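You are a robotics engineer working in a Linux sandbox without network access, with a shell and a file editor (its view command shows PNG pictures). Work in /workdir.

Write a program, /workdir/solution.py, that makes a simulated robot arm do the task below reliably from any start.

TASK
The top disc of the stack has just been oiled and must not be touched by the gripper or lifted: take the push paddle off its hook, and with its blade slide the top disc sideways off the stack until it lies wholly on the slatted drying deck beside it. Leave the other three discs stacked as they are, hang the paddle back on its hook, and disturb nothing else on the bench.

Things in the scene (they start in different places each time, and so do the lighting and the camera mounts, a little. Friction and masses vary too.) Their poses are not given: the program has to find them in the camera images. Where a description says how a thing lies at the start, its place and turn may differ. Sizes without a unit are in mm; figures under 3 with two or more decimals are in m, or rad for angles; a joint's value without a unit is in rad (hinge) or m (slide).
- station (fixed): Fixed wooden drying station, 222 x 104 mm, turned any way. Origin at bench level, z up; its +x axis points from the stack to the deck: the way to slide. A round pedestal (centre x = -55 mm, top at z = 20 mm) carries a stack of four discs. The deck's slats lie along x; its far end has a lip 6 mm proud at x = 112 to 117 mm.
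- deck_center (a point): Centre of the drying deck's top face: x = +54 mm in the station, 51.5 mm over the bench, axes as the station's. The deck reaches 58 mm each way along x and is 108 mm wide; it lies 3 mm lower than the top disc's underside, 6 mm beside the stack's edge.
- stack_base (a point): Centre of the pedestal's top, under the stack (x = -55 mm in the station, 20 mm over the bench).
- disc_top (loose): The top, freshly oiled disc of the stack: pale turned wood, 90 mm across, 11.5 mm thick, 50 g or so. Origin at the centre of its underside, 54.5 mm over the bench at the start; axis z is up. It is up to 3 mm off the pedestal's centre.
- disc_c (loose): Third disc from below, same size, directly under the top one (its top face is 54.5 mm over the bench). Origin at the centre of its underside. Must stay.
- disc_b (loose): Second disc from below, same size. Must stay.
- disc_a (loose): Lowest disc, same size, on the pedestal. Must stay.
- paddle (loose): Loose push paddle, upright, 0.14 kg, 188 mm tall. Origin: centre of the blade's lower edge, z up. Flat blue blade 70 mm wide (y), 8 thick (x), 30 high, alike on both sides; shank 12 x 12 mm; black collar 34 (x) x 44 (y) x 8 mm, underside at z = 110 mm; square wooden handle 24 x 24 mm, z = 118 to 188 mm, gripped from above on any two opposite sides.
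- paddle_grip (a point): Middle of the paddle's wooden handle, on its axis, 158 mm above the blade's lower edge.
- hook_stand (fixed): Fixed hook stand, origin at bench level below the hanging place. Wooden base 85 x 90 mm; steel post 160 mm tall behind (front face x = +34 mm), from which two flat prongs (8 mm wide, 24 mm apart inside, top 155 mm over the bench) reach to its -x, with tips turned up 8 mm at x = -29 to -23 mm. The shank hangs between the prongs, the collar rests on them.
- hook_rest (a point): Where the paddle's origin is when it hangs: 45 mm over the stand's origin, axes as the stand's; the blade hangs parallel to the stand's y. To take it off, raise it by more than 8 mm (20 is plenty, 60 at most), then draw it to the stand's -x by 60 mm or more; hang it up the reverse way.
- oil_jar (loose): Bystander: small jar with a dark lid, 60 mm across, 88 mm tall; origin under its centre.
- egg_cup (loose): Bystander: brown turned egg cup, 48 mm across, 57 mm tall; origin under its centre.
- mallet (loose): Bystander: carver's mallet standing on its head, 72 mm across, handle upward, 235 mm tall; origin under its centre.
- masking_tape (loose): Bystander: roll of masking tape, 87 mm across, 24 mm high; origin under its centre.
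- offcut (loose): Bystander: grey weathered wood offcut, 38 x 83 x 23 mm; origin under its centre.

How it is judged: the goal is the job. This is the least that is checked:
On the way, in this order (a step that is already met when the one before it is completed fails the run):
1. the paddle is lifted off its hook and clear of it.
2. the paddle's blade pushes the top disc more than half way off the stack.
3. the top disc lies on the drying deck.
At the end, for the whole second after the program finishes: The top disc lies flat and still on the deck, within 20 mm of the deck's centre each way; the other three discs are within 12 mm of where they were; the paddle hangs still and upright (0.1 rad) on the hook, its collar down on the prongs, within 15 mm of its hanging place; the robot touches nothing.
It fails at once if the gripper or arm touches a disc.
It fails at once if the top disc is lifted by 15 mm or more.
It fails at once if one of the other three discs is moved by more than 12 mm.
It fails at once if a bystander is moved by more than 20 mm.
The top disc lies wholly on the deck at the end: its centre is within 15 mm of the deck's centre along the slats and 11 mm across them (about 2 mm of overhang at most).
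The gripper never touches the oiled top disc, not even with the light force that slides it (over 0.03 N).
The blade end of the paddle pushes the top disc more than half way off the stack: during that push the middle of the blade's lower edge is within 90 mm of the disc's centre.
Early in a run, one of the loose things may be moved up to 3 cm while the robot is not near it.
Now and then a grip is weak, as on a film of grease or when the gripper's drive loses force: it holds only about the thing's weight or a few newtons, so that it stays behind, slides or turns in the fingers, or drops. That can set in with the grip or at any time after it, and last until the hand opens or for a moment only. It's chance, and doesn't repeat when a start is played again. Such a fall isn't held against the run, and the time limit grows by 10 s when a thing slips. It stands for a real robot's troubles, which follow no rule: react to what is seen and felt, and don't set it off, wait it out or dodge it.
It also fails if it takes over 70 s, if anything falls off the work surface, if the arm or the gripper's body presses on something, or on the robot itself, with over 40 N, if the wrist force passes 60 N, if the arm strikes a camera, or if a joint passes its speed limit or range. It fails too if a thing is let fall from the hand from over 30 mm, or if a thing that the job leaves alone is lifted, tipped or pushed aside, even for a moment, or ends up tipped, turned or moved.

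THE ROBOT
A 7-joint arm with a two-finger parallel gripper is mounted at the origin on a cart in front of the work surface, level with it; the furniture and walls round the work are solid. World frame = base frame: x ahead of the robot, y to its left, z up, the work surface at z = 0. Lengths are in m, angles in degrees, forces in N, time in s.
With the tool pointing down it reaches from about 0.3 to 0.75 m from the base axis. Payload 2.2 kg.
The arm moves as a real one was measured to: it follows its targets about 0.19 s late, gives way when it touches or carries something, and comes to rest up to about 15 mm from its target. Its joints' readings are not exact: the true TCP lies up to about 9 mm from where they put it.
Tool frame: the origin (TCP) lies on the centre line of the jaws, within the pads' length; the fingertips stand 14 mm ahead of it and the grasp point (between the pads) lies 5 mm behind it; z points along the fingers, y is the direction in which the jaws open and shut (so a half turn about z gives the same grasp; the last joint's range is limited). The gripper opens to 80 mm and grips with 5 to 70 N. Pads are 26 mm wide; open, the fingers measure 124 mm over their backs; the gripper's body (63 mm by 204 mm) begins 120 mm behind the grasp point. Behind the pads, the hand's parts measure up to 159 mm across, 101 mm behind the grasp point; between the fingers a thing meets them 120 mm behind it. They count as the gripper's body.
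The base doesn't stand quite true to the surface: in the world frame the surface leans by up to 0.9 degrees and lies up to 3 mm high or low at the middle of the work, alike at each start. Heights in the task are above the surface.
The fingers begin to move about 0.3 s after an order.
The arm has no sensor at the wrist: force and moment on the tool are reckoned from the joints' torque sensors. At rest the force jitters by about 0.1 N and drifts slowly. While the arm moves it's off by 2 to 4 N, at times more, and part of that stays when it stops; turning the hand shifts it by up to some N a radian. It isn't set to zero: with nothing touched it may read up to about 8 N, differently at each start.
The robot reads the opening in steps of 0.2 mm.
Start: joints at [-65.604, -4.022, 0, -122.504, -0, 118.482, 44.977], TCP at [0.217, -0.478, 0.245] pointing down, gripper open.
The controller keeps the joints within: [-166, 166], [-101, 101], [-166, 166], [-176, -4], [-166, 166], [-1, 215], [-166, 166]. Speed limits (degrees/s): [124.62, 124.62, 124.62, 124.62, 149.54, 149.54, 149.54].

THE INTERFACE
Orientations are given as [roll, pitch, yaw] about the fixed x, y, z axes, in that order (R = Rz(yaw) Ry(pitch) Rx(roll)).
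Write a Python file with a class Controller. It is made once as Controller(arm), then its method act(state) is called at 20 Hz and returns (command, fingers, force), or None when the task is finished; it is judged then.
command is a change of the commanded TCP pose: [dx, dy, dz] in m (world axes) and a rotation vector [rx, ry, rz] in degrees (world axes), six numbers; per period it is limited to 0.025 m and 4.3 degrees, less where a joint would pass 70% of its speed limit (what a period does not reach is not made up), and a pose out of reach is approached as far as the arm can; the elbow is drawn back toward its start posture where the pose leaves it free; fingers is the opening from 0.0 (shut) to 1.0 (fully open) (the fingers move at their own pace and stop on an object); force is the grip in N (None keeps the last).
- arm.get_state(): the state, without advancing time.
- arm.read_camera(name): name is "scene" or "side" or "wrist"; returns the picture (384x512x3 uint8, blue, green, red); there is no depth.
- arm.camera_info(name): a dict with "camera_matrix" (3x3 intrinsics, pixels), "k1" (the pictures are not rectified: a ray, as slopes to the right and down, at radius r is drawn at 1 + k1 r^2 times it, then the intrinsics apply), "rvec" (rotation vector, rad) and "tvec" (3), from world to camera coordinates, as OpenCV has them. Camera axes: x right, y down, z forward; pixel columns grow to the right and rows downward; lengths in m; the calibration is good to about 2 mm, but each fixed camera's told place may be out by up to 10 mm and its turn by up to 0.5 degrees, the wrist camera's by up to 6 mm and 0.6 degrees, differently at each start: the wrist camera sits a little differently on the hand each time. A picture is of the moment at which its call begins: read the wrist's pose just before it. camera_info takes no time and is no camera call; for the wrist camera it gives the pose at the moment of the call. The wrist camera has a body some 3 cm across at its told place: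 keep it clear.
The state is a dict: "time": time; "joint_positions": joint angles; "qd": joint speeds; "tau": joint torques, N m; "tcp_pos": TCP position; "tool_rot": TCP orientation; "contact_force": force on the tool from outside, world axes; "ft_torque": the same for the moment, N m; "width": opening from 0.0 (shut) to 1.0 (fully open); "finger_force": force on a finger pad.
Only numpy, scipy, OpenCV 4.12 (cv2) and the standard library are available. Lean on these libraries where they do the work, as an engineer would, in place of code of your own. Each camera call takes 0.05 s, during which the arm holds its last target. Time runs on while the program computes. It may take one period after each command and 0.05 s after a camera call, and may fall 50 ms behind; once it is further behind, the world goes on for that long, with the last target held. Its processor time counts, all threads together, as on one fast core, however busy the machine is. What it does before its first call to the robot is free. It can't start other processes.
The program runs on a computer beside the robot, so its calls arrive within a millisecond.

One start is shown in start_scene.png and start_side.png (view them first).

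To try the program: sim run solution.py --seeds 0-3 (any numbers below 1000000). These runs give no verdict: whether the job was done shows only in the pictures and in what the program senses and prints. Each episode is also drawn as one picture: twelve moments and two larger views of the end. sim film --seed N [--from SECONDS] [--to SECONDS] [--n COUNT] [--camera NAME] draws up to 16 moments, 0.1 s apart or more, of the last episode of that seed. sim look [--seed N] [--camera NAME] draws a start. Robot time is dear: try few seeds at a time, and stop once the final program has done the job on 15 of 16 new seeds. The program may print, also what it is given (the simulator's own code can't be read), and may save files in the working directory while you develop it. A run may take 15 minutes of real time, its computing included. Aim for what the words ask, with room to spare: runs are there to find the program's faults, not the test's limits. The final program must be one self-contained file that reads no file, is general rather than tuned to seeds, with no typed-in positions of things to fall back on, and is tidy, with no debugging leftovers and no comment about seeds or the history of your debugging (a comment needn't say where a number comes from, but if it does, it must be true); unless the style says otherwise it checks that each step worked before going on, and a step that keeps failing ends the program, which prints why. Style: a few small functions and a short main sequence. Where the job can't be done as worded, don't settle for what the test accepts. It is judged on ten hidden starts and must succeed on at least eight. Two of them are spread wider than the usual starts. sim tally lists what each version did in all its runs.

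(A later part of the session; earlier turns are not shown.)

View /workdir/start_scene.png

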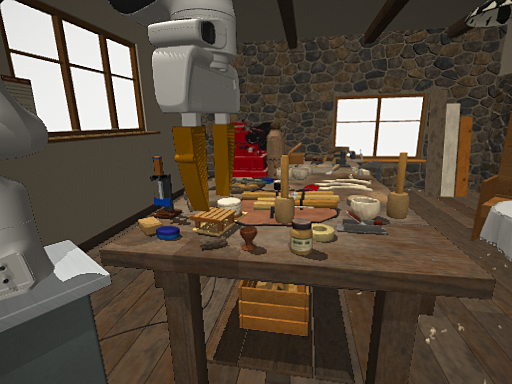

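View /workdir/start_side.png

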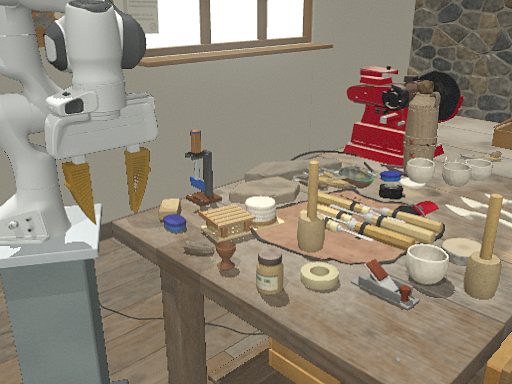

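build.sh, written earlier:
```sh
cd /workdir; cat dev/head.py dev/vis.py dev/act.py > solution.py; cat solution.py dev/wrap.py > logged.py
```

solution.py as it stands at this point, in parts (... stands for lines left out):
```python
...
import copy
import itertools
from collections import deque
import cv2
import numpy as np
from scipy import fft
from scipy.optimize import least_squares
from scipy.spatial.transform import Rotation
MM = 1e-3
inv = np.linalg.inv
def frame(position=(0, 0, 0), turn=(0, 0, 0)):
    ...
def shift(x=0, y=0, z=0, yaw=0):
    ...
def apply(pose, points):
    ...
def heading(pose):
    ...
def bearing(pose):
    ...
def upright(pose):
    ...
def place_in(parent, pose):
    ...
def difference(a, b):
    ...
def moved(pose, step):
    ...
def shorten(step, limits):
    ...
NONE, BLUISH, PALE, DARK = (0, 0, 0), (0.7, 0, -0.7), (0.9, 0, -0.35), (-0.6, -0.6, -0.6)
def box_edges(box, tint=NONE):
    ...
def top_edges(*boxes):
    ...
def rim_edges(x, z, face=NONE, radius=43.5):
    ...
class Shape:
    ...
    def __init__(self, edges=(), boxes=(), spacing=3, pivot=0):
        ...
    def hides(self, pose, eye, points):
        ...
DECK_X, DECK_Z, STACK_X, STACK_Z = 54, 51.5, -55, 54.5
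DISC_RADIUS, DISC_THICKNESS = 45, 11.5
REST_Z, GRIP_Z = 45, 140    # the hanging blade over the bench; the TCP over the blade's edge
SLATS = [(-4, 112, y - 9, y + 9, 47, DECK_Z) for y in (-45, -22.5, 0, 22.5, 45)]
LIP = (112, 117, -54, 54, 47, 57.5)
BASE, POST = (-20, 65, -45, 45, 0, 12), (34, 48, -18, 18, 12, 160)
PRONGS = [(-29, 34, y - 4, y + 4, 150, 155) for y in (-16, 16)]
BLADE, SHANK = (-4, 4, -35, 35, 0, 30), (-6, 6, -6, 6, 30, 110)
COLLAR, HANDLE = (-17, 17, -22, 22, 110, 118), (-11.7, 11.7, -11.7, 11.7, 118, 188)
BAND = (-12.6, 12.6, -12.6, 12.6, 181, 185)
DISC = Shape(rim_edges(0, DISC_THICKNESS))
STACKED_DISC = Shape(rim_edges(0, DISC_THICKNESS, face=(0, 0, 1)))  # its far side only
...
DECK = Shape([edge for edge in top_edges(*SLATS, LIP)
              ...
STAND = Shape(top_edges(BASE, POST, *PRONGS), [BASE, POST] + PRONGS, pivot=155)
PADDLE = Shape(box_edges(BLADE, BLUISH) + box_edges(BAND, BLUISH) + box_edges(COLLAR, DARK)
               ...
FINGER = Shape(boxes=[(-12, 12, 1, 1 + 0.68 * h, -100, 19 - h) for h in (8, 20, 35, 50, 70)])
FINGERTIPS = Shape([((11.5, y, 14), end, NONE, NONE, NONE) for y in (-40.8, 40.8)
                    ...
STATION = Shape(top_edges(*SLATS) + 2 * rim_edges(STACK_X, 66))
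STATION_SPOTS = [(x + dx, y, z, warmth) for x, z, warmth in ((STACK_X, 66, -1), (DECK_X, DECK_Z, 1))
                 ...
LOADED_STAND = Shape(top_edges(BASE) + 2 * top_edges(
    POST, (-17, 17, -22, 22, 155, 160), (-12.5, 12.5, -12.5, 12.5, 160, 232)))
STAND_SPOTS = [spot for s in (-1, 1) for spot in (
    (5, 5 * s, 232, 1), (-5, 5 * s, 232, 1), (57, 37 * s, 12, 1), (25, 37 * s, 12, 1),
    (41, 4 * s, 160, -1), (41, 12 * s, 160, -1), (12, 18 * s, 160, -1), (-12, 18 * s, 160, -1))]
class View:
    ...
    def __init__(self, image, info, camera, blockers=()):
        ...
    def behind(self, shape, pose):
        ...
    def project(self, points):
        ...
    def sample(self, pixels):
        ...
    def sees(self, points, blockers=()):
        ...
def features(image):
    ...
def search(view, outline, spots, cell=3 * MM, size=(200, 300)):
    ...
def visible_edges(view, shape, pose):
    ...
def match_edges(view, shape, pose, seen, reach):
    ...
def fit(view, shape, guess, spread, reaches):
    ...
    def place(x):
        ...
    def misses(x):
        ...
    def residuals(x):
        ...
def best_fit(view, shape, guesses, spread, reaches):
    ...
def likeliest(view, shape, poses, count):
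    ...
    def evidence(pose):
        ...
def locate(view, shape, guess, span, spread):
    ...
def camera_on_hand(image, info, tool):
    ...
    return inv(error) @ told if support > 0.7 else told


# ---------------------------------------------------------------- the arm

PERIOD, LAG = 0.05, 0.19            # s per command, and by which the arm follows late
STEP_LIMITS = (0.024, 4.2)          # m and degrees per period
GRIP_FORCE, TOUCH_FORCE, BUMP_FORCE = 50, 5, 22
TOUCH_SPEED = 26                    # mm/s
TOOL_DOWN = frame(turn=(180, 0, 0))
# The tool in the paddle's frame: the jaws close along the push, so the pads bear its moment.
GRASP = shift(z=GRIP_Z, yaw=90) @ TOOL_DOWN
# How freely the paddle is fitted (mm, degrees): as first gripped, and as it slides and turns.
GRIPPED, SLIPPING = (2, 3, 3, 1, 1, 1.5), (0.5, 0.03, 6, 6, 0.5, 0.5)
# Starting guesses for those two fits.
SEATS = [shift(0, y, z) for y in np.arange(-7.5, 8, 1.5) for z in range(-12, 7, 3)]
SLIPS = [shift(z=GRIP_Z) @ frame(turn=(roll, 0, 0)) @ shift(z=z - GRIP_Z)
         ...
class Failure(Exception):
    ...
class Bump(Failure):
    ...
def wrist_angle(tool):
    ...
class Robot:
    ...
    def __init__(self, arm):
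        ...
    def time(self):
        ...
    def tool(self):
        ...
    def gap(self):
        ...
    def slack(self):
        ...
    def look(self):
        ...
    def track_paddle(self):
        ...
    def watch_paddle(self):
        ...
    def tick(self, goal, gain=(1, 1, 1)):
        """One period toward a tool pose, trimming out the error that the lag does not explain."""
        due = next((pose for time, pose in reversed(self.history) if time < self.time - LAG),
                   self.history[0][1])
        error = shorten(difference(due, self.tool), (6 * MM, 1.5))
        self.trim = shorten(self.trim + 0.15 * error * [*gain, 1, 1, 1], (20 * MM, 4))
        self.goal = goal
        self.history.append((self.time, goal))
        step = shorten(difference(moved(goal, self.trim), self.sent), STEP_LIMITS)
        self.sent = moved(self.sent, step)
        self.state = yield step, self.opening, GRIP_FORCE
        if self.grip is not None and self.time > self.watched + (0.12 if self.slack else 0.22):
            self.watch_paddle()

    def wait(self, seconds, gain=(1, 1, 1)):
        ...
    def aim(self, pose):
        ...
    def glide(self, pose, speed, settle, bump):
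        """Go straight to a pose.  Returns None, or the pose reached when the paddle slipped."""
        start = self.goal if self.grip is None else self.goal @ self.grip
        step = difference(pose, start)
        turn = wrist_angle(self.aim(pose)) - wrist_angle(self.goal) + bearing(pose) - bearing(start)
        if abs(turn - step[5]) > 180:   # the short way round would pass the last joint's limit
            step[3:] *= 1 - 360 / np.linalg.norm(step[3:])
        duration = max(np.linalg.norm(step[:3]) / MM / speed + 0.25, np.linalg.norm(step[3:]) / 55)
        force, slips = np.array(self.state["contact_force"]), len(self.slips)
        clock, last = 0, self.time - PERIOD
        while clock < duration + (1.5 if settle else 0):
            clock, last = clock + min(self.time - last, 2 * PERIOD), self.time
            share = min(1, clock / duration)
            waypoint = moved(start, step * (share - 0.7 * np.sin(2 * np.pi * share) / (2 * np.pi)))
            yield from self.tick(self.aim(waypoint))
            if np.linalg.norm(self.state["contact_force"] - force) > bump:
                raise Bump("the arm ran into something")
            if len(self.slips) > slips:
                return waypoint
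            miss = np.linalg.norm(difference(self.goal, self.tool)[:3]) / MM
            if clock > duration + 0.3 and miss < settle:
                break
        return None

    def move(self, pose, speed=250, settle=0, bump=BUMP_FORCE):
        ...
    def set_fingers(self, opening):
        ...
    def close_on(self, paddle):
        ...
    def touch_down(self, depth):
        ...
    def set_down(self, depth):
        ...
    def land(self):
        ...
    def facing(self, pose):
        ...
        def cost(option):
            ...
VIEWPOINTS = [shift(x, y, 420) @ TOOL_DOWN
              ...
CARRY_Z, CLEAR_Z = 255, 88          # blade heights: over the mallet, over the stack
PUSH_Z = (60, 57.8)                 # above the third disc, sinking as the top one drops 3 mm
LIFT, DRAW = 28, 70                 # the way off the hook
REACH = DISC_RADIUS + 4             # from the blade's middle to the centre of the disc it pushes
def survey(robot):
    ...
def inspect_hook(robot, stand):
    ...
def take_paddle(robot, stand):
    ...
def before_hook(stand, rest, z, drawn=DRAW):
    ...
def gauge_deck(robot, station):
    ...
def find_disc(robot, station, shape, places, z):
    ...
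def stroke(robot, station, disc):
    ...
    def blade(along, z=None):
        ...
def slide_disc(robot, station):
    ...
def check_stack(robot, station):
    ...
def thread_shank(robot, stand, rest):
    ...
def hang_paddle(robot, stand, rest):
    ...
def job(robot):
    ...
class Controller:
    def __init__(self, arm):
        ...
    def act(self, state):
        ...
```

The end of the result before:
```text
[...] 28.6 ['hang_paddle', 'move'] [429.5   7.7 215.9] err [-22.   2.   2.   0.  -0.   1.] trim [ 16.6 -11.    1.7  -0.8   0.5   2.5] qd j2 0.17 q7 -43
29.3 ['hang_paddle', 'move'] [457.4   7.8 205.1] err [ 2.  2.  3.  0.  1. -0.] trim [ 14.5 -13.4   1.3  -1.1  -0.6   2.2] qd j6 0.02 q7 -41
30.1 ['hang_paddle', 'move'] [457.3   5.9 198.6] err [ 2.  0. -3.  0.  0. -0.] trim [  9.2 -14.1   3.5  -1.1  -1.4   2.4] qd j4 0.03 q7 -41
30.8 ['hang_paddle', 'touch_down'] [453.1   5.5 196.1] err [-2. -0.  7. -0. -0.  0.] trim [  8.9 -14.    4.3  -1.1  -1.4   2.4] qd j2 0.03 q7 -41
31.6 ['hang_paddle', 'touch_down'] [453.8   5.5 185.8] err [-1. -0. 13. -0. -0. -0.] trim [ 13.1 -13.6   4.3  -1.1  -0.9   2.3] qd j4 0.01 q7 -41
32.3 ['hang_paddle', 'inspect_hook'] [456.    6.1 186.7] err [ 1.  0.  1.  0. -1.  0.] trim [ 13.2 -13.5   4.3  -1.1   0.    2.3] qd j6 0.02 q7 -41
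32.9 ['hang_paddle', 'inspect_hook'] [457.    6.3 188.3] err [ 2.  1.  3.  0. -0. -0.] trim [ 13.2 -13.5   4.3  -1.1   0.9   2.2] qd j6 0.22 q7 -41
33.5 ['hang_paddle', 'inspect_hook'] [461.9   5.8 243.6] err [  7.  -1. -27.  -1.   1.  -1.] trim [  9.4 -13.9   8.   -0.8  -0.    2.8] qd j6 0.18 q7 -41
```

```bash
cd /workdir && python3 - <<'E'
from dev.ed import rep, between
s=open('dev/act.py').read()
s=between(s,"        turn = wrist_angle(self.aim(pose))","        force, slips = np.array","""        twist = wrist_angle(self.aim(pose)) - wrist_angle(self.goal)
        swing = bearing(pose) - bearing(start)
        if abs(twist + swing - step[5]) > 180:  # the short way would pass the last joint's limit
            step[3:] *= 1 - 360 / np.linalg.norm(step[3:])
        duration = max(np.linalg.norm(step[:3]) / MM / speed + 0.25, np.linalg.norm(step[3:]) / 55,
                       abs(twist) / TWIST_SPEED, abs(swing) / SWING_SPEED)
""")
s=rep(s,"""TOUCH_SPEED = 26                    # mm/s
""","""TOUCH_SPEED = 26                    # mm/s
TWIST_SPEED, SWING_SPEED = 46, 38   # mean degrees/s of the last and first joint, below their caps
""")
s=rep(s,"(20 * MM, 4))","(40 * MM, 6))")
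open('dev/act.py','w').write(s)
E
sh dev/build.sh; awk 'length>100' solution.py; python3 -m pyflakes solution.py; sim run logged.py --seeds 113; sim run logged.py --seeds 106
python3 - <<'E'
from dev.an import *
lim=np.array([124.62]*4+[149.54]*3)
for id in (-2,-1):
    L=load(id); print(id)
    for i,k in enumerate(L['ticks']):
        st=k['st']
        if i%20==0:
            qd=np.max([abs(np.array(j['st']['qd']))/lim for j in L['ticks'][i:i+20]],0)
            print('%.1f'%st['time'],[w.split(':')[0] for w in k['where'][1:3]],'err',(difference(tool(st),k['goal'])*U).round(0),'trim',k['trim']*U,'qd j%d %.2f'%(qd.argmax()+1,qd.max()), 'q7 %.0f'%st['joint_positions'][6])
E
```

```text
seed 113: ran (44.57 s, 2.42 s of it while the program computed)
  peaks (forces smoothed over 0.04 s; joint_speed as a share of its limit): {'wrist_N': 4.45, 'joint_speed': 0.57}
  printed:
    data/run_1799216869543.pkl
    top disc [-1.  1.] mm from the deck's centre
    third disc [-1. -1.] mm from the pedestal's centre
    paddle [ 3. -2. -2.] mm from its hanging place
seed 113 drawn, picture: /workdir/pics/film_60_113.png
1 run
seed 106: ran (44.56 s, 2.41 s of it while the program computed)
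  peaks (forces smoothed over 0.04 s; joint_speed as a share of its limit): {'wrist_N': 4.85, 'joint_speed': 0.51}
  printed:
    data/run_1799216960771.pkl
    top disc [ 1. -2.] mm from the deck's centre
    third disc [ 0. -2.] mm from the pedestal's centre
    paddle [-0. -2.  1.] mm from its hanging place
seed 106 drawn, picture: /workdir/pics/film_61_106.png
1 run
-2
0.1 ['survey', 'move'] err [-2. -1. -3.  0.  0.  0.] trim [-0. -0.  0. -0. -0. -0.] qd j4 0.29 q7 45
1.1 ['survey', 'move'] err [-39. -29. -10.  -1.   0. -15.] trim [ 2.7  3.2  4.   1.2 -0.1 -0.4] qd j7 0.37 q7 50
2.0 ['survey', 'wait'] err [ 7.  4.  3.  0. -1.  1.] trim [ 6.2 -0.4  5.3  1.1  0.3  3.2] qd j7 0.35 q7 10
3.4 ['survey', 'move'] err [ 11. -52.   8.  -0.   1.   2.] trim [-6.2 10.1  2.1 -0.2 -0.1 -1. ] qd j7 0.33 q7 34
4.8 ['take_paddle', 'inspect_hook'] err [-1. -7. 27.  0. -0. 12.] trim [ 2.7  5.3 -3.9  0.9 -0.7 -1.5] qd j7 0.53 q7 54
5.8 ['take_paddle', 'inspect_hook'] err [-2. -1.  3. -0.  0.  2.] trim [ 1.5  6.1 -3.5  1.  -1.2 -3.7] qd j7 0.20 q7 117
7.4 ['take_paddle', 'close_on'] err [ 2. -3. 32.  1. -0. -1.] trim [ 3.2 -1.  -6.8 -0.4 -0.8  0.1] qd j6 0.17 q7 121
8.4 ['take_paddle', 'close_on'] err [ 1.  0. -4.  0. -0. -0.] trim [ 2.8 -1.3  5.4 -0.5 -1.4 -0.5] qd j3 0.04 q7 124
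9.4 ['take_paddle', 'close_on'] err [-1. -0.  0. -0. -0.  0.] trim [-1.9 -2.1  6.2 -0.7  0.1 -0.5] qd j6 0.06 q7 125
10.8 ['take_paddle', 'move'] err [ -1.   1. -20.  -0.   1.   0.] trim [-0.2 -1.8  8.8 -0.6 -0.2 -0.5] qd j2 0.15 q7 125
12.1 ['take_paddle', 'move'] err [28.  9. -1. -0.  1. -1.] trim [-7.8 -2.8  7.  -0.4 -0.7 -0.2] qd j4 0.38 q7 125
13.3 ['take_paddle', 'move'] err [ -4.  -1. -53.   0.  -1.   0.] trim [-4.4 -2.7 12.  -0.  -0.4  1.1] qd j7 0.48 q7 124
14.6 ['slide_disc', 'gauge_deck'] err [-57.  70.   2.   0.   0. -13.] trim [ 8.9 -7.1  7.2 -0.5 -0.1  2.5] qd j7 0.53 q7 91
15.8 ['slide_disc', 'gauge_deck'] err [ 5. -2. 46. -0.  1.  1.] trim [ 17.5 -13.8   5.7   0.9  -0.1   4.6] qd j4 0.35 q7 37
17.1 ['slide_disc', 'gauge_deck'] err [ 1.  1. -2.  1. -1.  0.] trim [ 7.8 -9.7  6.   0.4 -1.6  2.3] qd j2 0.03 q7 37
18.7 ['slide_disc', 'gauge_deck'] err [-1.  1. 10. -0.  0. -0.] trim [ 12.5 -17.9   6.   -1.   -0.4   2.4] qd j6 0.09 q7 39
20.0 ['slide_disc', 'stroke'] err [12. 26. -0. -0. -1. -0.] trim [  8.7 -16.8  10.2  -0.6   0.3   2.4] qd j7 0.18 q7 39
21.2 ['slide_disc', 'stroke'] err [-1. -5.  2. -1.  1.  1.] trim [ 13.3 -15.6   5.2   1.   -0.    3.9] qd j6 0.06 q7 27
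22.5 ['slide_disc', 'stroke'] err [ 3. -2. -4.  0. -0.  0.] trim [ 12.  -11.3   4.3   0.3  -1.4   2.2] qd j2 0.02 q7 27
23.7 ['slide_disc', 'stroke'] err [-1. -3. -0.  0. -0. -0.] trim [  6.6 -13.5   6.2  -0.9  -0.4   2.4] qd j7 0.05 q7 28
25.0 ['slide_disc', 'stroke'] err [ -4. -13.   0.  -0.   0.   0.] trim [  7.1 -10.7   6.1  -1.3  -0.4   2.4] qd j7 0.05 q7 34
26.2 ['slide_disc', 'stroke'] err [-1. -2.  0. -0.  0. -0.] trim [  7.8 -13.    6.   -1.3  -0.6   2.4] qd j6 0.05 q7 39
27.5 ['slide_disc', 'stroke'] err [  2.   2. -24.  -1.  -1.  -1.] trim [  6.2 -17.4   9.7  -0.9  -0.1   2.8] qd j4 0.38 q7 40
28.9 ['hang_paddle', 'move'] err [ -1.  -1. -26.  -0.  -0.   0.] trim [  8.8 -18.1  15.2  -0.    0.3   3.8] qd j4 0.44 q7 39
30.2 ['hang_paddle', 'move'] err [ 61. -75.  15.   0.   2.  13.] trim [ 3.5 -9.5  5.8  0.  -0.9  0.8] qd j7 0.51 q7 74
31.4 ['hang_paddle', 'thread_shank'] err [-3.  2. 56. -0. -1. -1.] trim [ 5.5 -3.3 -3.3  1.2 -1.5  0.4] qd j6 0.29 q7 119
32.7 ['hang_paddle', 'thread_shank'] err [-2.  2. -8.  1. -0.  0.] trim [ 9.9 -7.4  0.8 -0.3 -1.5  1.7] qd j5 0.02 q7 119
33.9 ['hang_paddle', 'thread_shank'] err [-15.  -6.   2.  -0.  -0.  -0.] trim [ 6.5 -8.6  7.8 -0.5 -0.   1.1] qd j2 0.09 q7 121
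35.2 ['hang_paddle', 'thread_shank'] err [-16.  -5.   1.  -0.   0.  -0.] trim [13.7 -7.5  4.1 -0.5 -0.6  1.2] qd j2 0.10 q7 124
36.4 ['hang_paddle', 'thread_shank'] err [ 4.  1. -2.  0.  0. -0.] trim [13.1 -7.9  4.7 -0.5 -1.2  1.2] qd j4 0.03 q7 125
37.7 ['hang_paddle', 'move'] err [-2. -0. 11. -0.  0. -0.] trim [ 4.4 -9.8  3.8 -0.5 -1.5  1.2] qd j4 0.05 q7 126
38.9 ['hang_paddle', 'move'] err [-2. -0. -2.  0. -0.  0.] trim [14.2 -7.5  2.9 -0.4 -1.1  1.2] qd j2 0.02 q7 126
40.2 ['hang_paddle', 'touch_down'] err [ 4.  1. 10. -0.  0. -0.] trim [10.7 -8.2  2.9 -0.4 -1.2  1.2] qd j6 0.01 q7 126
41.3 ['hang_paddle', 'inspect_hook'] err [ 4.  1. -0.  0. -0.  0.] trim [10.7 -8.2  2.9 -0.5 -0.8  1.2] qd j6 0.27 q7 126
42.3 ['hang_paddle', 'inspect_hook'] err [ 1.  1.  9.  0. -1.  0.] trim [  3.4 -10.3   7.7  -0.8   0.2   1.1] qd j6 0.02 q7 126
-1
0.1 ['survey', 'move'] err [-2. -1. -3.  0. -0.  0.] trim [-0. -0.  0. -0.  0. -0.] qd j4 0.29 q7 45
1.1 ['survey', 'move'] err [-39. -29. -10.  -1.   0. -15.] trim [ 2.7  3.2  4.   1.2 -0.1 -0.4] qd j7 0.37 q7 50
2.0 ['survey', 'wait'] err [ 7.  4.  3.  0. -1.  1.] trim [ 6.2 -0.4  5.3  1.1  0.3  3.2] qd j7 0.35 q7 10
3.4 ['survey', 'move'] err [ 11. -52.   8.  -0.   0.   2.] trim [-6.2 10.2  2.1 -0.2 -0.1 -1. ] qd j7 0.33 q7 34
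4.7 ['take_paddle', 'inspect_hook'] err [-1. 42. 17.  1. -0. -8.] trim [ 1.8 -1.3 -2.9  0.5 -0.8  0.6] qd j7 0.51 q7 36
5.7 ['take_paddle', 'inspect_hook'] err [-3. 37. 10.  0. -0. -5.] trim [  2.8 -12.5  -4.3  -1.1  -0.1   3.6] qd j7 0.40 q7 -29
6.7 ['take_paddle', 'inspect_hook'] err [ 2. -7. -1. -1.  0.  1.] trim [ 6.  -3.4  3.  -0.  -0.8  0.6] qd j4 0.03 q7 -48
8.3 ['take_paddle', 'close_on'] err [-1.  1. 25.  1.  0. -0.] trim [-2.4  6.   2.2  0.2 -0.9 -1. ] qd j6 0.17 q7 -48
9.3 ['take_paddle', 'close_on'] err [ 0.  3. -6.  0. -0. -0.] trim [ 1.3 -3.8  0.2 -1.4 -0.3 -0.6] qd j6 0.02 q7 -47
10.3 ['take_paddle', 'close_on'] err [ 1. -1. -0. -0. -0.  0.] trim [-4.3 -1.2  7.6 -0.8  0.9 -0.6] qd j6 0.02 q7 -47
11.3 ['take_paddle', 'move'] err [-0. -0. -0.  0.  0.  0.] trim [-4.3 -1.2  7.6 -0.8  0.8 -0.6] qd j6 0.07 q7 -47
12.9 ['take_paddle', 'move'] err [ 6. -4.  4. -0. -0. -0.] trim [-3.7 -1.   7.7 -0.7  0.7 -0.7] qd j4 0.18 q7 -47
14.1 ['take_paddle', 'move'] err [ -7.   5. -42.  -0.  -0.  -0.] trim [-7.4  0.7  5.9 -2.1 -0.8 -0.3] qd j4 0.36 q7 -47
15.4 ['slide_disc', 'gauge_deck'] err [-76. -66.   4.  -1.   1. -21.] trim [ 1.  -0.9  9.2 -0.   1.1  1.2] qd j7 0.32 q7 -53
16.6 ['slide_disc', 'gauge_deck'] err [ 9. -3. 71.  0.  1.  2.] trim [ 3.3 -1.   3.1 -0.1 -0.3  1.9] qd j4 0.33 q7 -79
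18.3 ['slide_disc', 'gauge_deck'] err [ 2.  0.  4.  0. -0. -0.] trim [-2.  -0.3  6.7 -1.1 -1.2 -0.8] qd j4 0.02 q7 -76
19.6 ['slide_disc', 'gauge_deck'] err [-1.  1. 10.  0. -0. -0.] trim [ 2.7 -2.6  6.7 -1.3 -1.  -0.2] qd j6 0.09 q7 -76
20.8 ['slide_disc', 'stroke'] err [48. 13.  3. -0. -1. -1.] trim [-2.2 -2.6 10.3 -1.   0.1  0.2] qd j4 0.30 q7 -76
22.1 ['slide_disc', 'stroke'] err [-8. -0.  1. -0. -0.  0.] trim [-3.5 -0.1  4.3 -0.8 -1.6  1. ] qd j2 0.05 q7 -86
23.3 ['slide_disc', 'stroke'] err [ 2. -1. 17. -0.  0.  1.] trim [ 8.3 -2.1  1.8 -0.3 -0.9 -0.4] qd j2 0.07 q7 -86
24.6 ['slide_disc', 'stroke'] err [ 1. -0. -0. -0. -0. -0.] trim [-0.7  3.5  6.  -0.1 -1.8 -1.1] qd j2 0.07 q7 -85
25.8 ['slide_disc', 'stroke'] err [-19.  -5.   2.  -0.  -0.  -0.] trim [10.2  2.   3.4  0.2 -1.  -1. ] qd j4 0.11 q7 -84
27.1 ['slide_disc', 'stroke'] err [-5. -2. -0.  0. -0. -0.] trim [ 7.7  4.8  5.   0.5  0.3 -0.9] qd j4 0.06 q7 -78
28.3 ['slide_disc', 'stroke'] err [ 2.  2. -0.  0. -0. -0.] trim [ 2.7  0.6  5.4 -0.5  0.3 -0.7] qd j2 0.02 q7 -77
29.6 ['slide_disc', 'stroke'] err [  5.  -0. -26.   0.   0.  -0.] trim [-4.4 -2.2  9.3 -1.2  0.2 -0.2] qd j4 0.34 q7 -77
31.1 ['hang_paddle', 'move'] err [  1.  -1. -44.  -0.  -0.  -0.] trim [-2.  -2.1 15.6 -0.7 -0.1  0.9] qd j4 0.28 q7 -77
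32.3 ['hang_paddle', 'thread_shank'] err [ 9. -0. 11.  1.  1.  8.] trim [-9.3 -1.6  6.4 -0.4  0.1 -2.1] qd j4 0.32 q7 -54
33.6 ['hang_paddle', 'thread_shank'] err [-5.  4. -3. -0.  0. -1.] trim [-2.4 -2.9 -3.9 -1.7 -0.6  0.4] qd j6 0.08 q7 -45
34.8 ['hang_paddle', 'thread_shank'] err [-13.   6.   2.  -1.  -0.   0.] trim [ 3.1 -1.7  6.   0.4  0.   0.7] qd j4 0.10 q7 -46
36.1 ['hang_paddle', 'thread_shank'] err [ 3. -2. -2.  0.  0. -0.] trim [ 0.6  2.5  7.6  0.7 -0.3  0.6] qd j4 0.03 q7 -47
37.3 ['hang_paddle', 'thread_shank'] err [-22.  15.   2.   0.  -0.   0.] trim [-0.7  3.5  5.8  0.4 -0.7  0.6] qd j4 0.10 q7 -47
38.6 ['hang_paddle', 'move'] err [ 2. -2. 10.  0.  0. -0.] trim [ 3.5  0.5  4.6  0.9 -0.2  0.6] qd j6 0.04 q7 -47
39.8 ['hang_paddle', 'touch_down'] err [-1.  1.  4. -0. -0.  0.] trim [ 2.2  1.3  1.5 -0.1 -1.5  0.6] qd j4 0.02 q7 -47
41.0 ['hang_paddle', 'inspect_hook'] err [ 0.  0.  0. -0. -0.  0.] trim [ 2.4  0.9  1.5  0.4 -0.6  0.4] qd j6 0.23 q7 -47
42.0 ['hang_paddle', 'inspect_hook'] err [  4.  -4. -16.  -0.   0.  -0.] trim [ 1.1  1.5  8.5  0.8 -0.3  0.6] qd j6 0.16 q7 -47
```

```bash
cd /workdir && python3 - <<'E'
from dev.ed import rep, between
s=open('dev/act.py').read()
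s=rep(s,"""        self.sent = moved(self.sent, step)
""","""        twist = wrist_angle(moved(self.sent, step)) - wrist_angle(self.sent)
        step /= max(1, abs(twist) / TWIST_LIMIT)
        self.sent = moved(self.sent, step)
""")
s=rep(s,"""GRIP_FORCE, TOUCH""","""TWIST_LIMIT = 4.4                   # degrees of the last joint per period, below its cap
GRIP_FORCE, TOUCH""")
s=rep(s,"# mean degrees/s of the last and first joint, below their caps","# mean degrees/s of the last and the first joint")
open('dev/act.py','w').write(s)
E
sh dev/build.sh; awk 'length>100' solution.py; python3 -m pyflakes solution.py; sim run logged.py --seeds 113
python3 - <<'E'
from dev.an import *
lim=np.array([124.62]*4+[149.54]*3)
for id in (-1,):
    L=load(id); print(id)
    for i,k in enumerate(L['ticks']):
        st=k['st']
        if i%20==0:
            qd=np.max([abs(np.array(j['st']['qd']))/lim for j in L['ticks'][i:i+20]],0)
            print('%.1f'%st['time'],[w.split(':')[0] for w in k['where'][1:3]],'err',(difference(tool(st),k['goal'])*U).round(0),'trim',k['trim']*U,'qd j%d %.2f'%(qd.argmax()+1,qd.max()), 'q7 %.0f'%st['joint_positions'][6])
E
```

```text
seed 113: ran (44.07 s, 2.27 s of it while the program computed)
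  peaks (forces smoothed over 0.04 s; joint_speed as a share of its limit): {'wrist_N': 4.35, 'joint_speed': 0.59}
  printed:
    data/run_1799217075652.pkl
    top disc [-1.  1.] mm from the deck's centre
    third disc [-1. -1.] mm from the pedestal's centre
    paddle [-3. -0. -2.] mm from its hanging place
seed 113 drawn, picture: /workdir/pics/film_62_113.png
1 run
-1
0.1 ['survey', 'move'] err [-2. -1. -3.  0.  0.  0.] trim [-0. -0.  0. -0. -0. -0.] qd j4 0.29 q7 45
1.1 ['survey', 'move'] err [-39. -29. -10.  -1.   0. -15.] trim [ 2.7  3.2  4.   1.2 -0.1 -0.4] qd j7 0.37 q7 50
2.0 ['survey', 'wait'] err [ 7.  4.  3.  0. -1.  1.] trim [ 6.2 -0.4  5.3  1.1  0.3  3.2] qd j7 0.35 q7 10
3.4 ['survey', 'move'] err [ 11. -52.   8.  -0.   0.   2.] trim [-6.2 10.1  2.1 -0.2 -0.1 -1. ] qd j7 0.33 q7 34
4.7 ['take_paddle', 'inspect_hook'] err [-1. -7. 26.  0. -0. 12.] trim [ 2.7  5.3 -3.9  0.9 -0.7 -1.5] qd j7 0.53 q7 54
5.7 ['take_paddle', 'inspect_hook'] err [-2. -1.  3. -0.  0.  2.] trim [ 1.5  6.1 -3.5  1.  -1.2 -3.7] qd j7 0.20 q7 117
7.3 ['take_paddle', 'close_on'] err [ 2. -3. 32.  1. -0. -1.] trim [ 3.2 -1.  -6.8 -0.4 -0.8  0.1] qd j6 0.17 q7 121
8.3 ['take_paddle', 'close_on'] err [ 1.  0. -4.  0. -0. -0.] trim [ 2.9 -1.2  5.3 -0.5 -1.4 -0.5] qd j3 0.04 q7 124
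9.3 ['take_paddle', 'close_on'] err [-1. -0.  0. -0. -0.  0.] trim [-2.  -2.1  6.1 -0.7  0.1 -0.5] qd j6 0.04 q7 125
10.7 ['take_paddle', 'move'] err [ -2.   1. -21.  -0.   1.   0.] trim [-0.4 -1.8  7.8 -0.7 -0.1 -0.5] qd j4 0.11 q7 125
11.9 ['take_paddle', 'move'] err [29. 10. -1. -0.  1. -1.] trim [-6.8 -2.9  7.1 -0.5 -0.6 -0.3] qd j6 0.32 q7 125
13.2 ['take_paddle', 'move'] err [ -5.  -2. -64.  -0.  -0.   0.] trim [-4.6 -2.7 11.2  0.  -0.5  1.2] qd j7 0.43 q7 124
14.4 ['slide_disc', 'gauge_deck'] err [-59.  74.   1.   0.   0. -13.] trim [ 8.  -6.5  7.4 -0.4 -0.   2.4] qd j7 0.55 q7 95
15.7 ['slide_disc', 'gauge_deck'] err [ 9. -5. 38. -0.  1.  2.] trim [15.4 -8.5  7.1  0.8  0.2  2.8] qd j4 0.35 q7 36
16.9 ['slide_disc', 'gauge_deck'] err [ 3.  2. -3.  1. -0. -0.] trim [ 2.4 -4.6  6.4 -0.3 -1.3  0.1] qd j2 0.05 q7 38
18.5 ['slide_disc', 'gauge_deck'] err [-2.  1. 11. -0. -0.  0.] trim [  7.  -10.4   6.6  -1.   -0.4   0.3] qd j6 0.07 q7 39
19.8 ['slide_disc', 'stroke'] err [  6.   3. -18.  -0.  -1.   0.] trim [ 5.6 -9.7  9.4 -0.8 -0.   0.3] qd j7 0.18 q7 39
21.0 ['slide_disc', 'stroke'] err [-4. -8.  0. -1.  1.  0.] trim [  7.7 -10.8   5.3   0.8   0.2   2. ] qd j6 0.06 q7 27
22.3 ['slide_disc', 'stroke'] err [ 2. -1. -4.  0.  0.  1.] trim [ 8.4 -5.   2.4  0.4 -1.4  0.3] qd j2 0.02 q7 27
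23.5 ['slide_disc', 'stroke'] err [-0. -1.  0.  1. -0. -0.] trim [ 1.9 -5.8  6.2 -0.6 -0.5  0.2] qd j7 0.05 q7 28
24.8 ['slide_disc', 'stroke'] err [ -4. -15.   0.   0.   0.   0.] trim [ 2.4 -3.4  6.1 -1.3 -0.4  0.3] qd j7 0.05 q7 33
26.0 ['slide_disc', 'stroke'] err [-1. -3.  0. -0.  0. -0.] trim [ 2.9 -5.7  6.  -1.3 -0.6  0.3] qd j2 0.02 q7 39
27.3 ['slide_disc', 'stroke'] err [  2.   3. -27.  -0.  -1.  -0.] trim [  1.4 -10.2   8.8  -1.   -0.3   0.5] qd j4 0.38 q7 40
28.7 ['hang_paddle', 'move'] err [  1.  -1. -36.  -0.  -0.   0.] trim [  3.7 -11.1  15.7  -0.1   0.3   1.7] qd j7 0.43 q7 39
30.0 ['hang_paddle', 'move'] err [ 64. -80.  14.   1.   2.  14.] trim [-0.6 -2.8  6.4 -0.  -0.7 -1.1] qd j7 0.47 q7 70
31.2 ['hang_paddle', 'thread_shank'] err [-10.   4.  52.  -0.  -1.  -2.] trim [-1.5 -0.1 -1.5  1.1 -1.7 -1.3] qd j6 0.29 q7 120
32.5 ['hang_paddle', 'thread_shank'] err [-3.  2. -8.  0. -0. -0.] trim [ 8.7 -5.9  0.2  0.  -1.4  1.9] qd j2 0.10 q7 120
33.7 ['hang_paddle', 'thread_shank'] err [-1. -0.  1.  0. -0.  0.] trim [10.9 -5.3  4.3 -0.4  0.7  0.2] qd j2 0.08 q7 122
35.0 ['hang_paddle', 'thread_shank'] err [ 3.  1.  1.  0.  0. -0.] trim [ 1.2 -8.1  7.5 -0.5 -0.4  0.2] qd j2 0.10 q7 123
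36.2 ['hang_paddle', 'thread_shank'] err [-18.  -4.   2.  -0.  -0.   0.] trim [ 9.4 -6.2  3.7 -0.3 -0.8  0.2] qd j2 0.09 q7 125
37.5 ['hang_paddle', 'move'] err [ 4.  1.  1. -0.  0. -0.] trim [10.  -6.2  0.1 -0.3 -1.2  0.2] qd j4 0.02 q7 126
38.7 ['hang_paddle', 'touch_down'] err [-0. -0.  6. -0. -0. -0.] trim [ 4.3 -7.5  4.7 -0.3 -1.7  0.2] qd j2 0.03 q7 126
40.0 ['hang_paddle', 'inspect_hook'] err [-1. -0.  0.  0. -0. -0.] trim [ 9.  -6.2  4.7 -0.3 -1.   0.3] qd j4 0.01 q7 126
41.0 ['hang_paddle', 'inspect_hook'] err [  2.   0. -13.   0.  -0.   0.] trim [ 8.4 -6.5  3.7 -0.7  0.4  0.2] qd j6 0.25 q7 126
42.0 ['hang_paddle', 'inspect_hook'] err [ 2.  0.  7. -0. -0. -0.] trim [ 1.6 -8.7  3.7 -0.7  0.2  0.3] qd j4 0.02 q7 126
```

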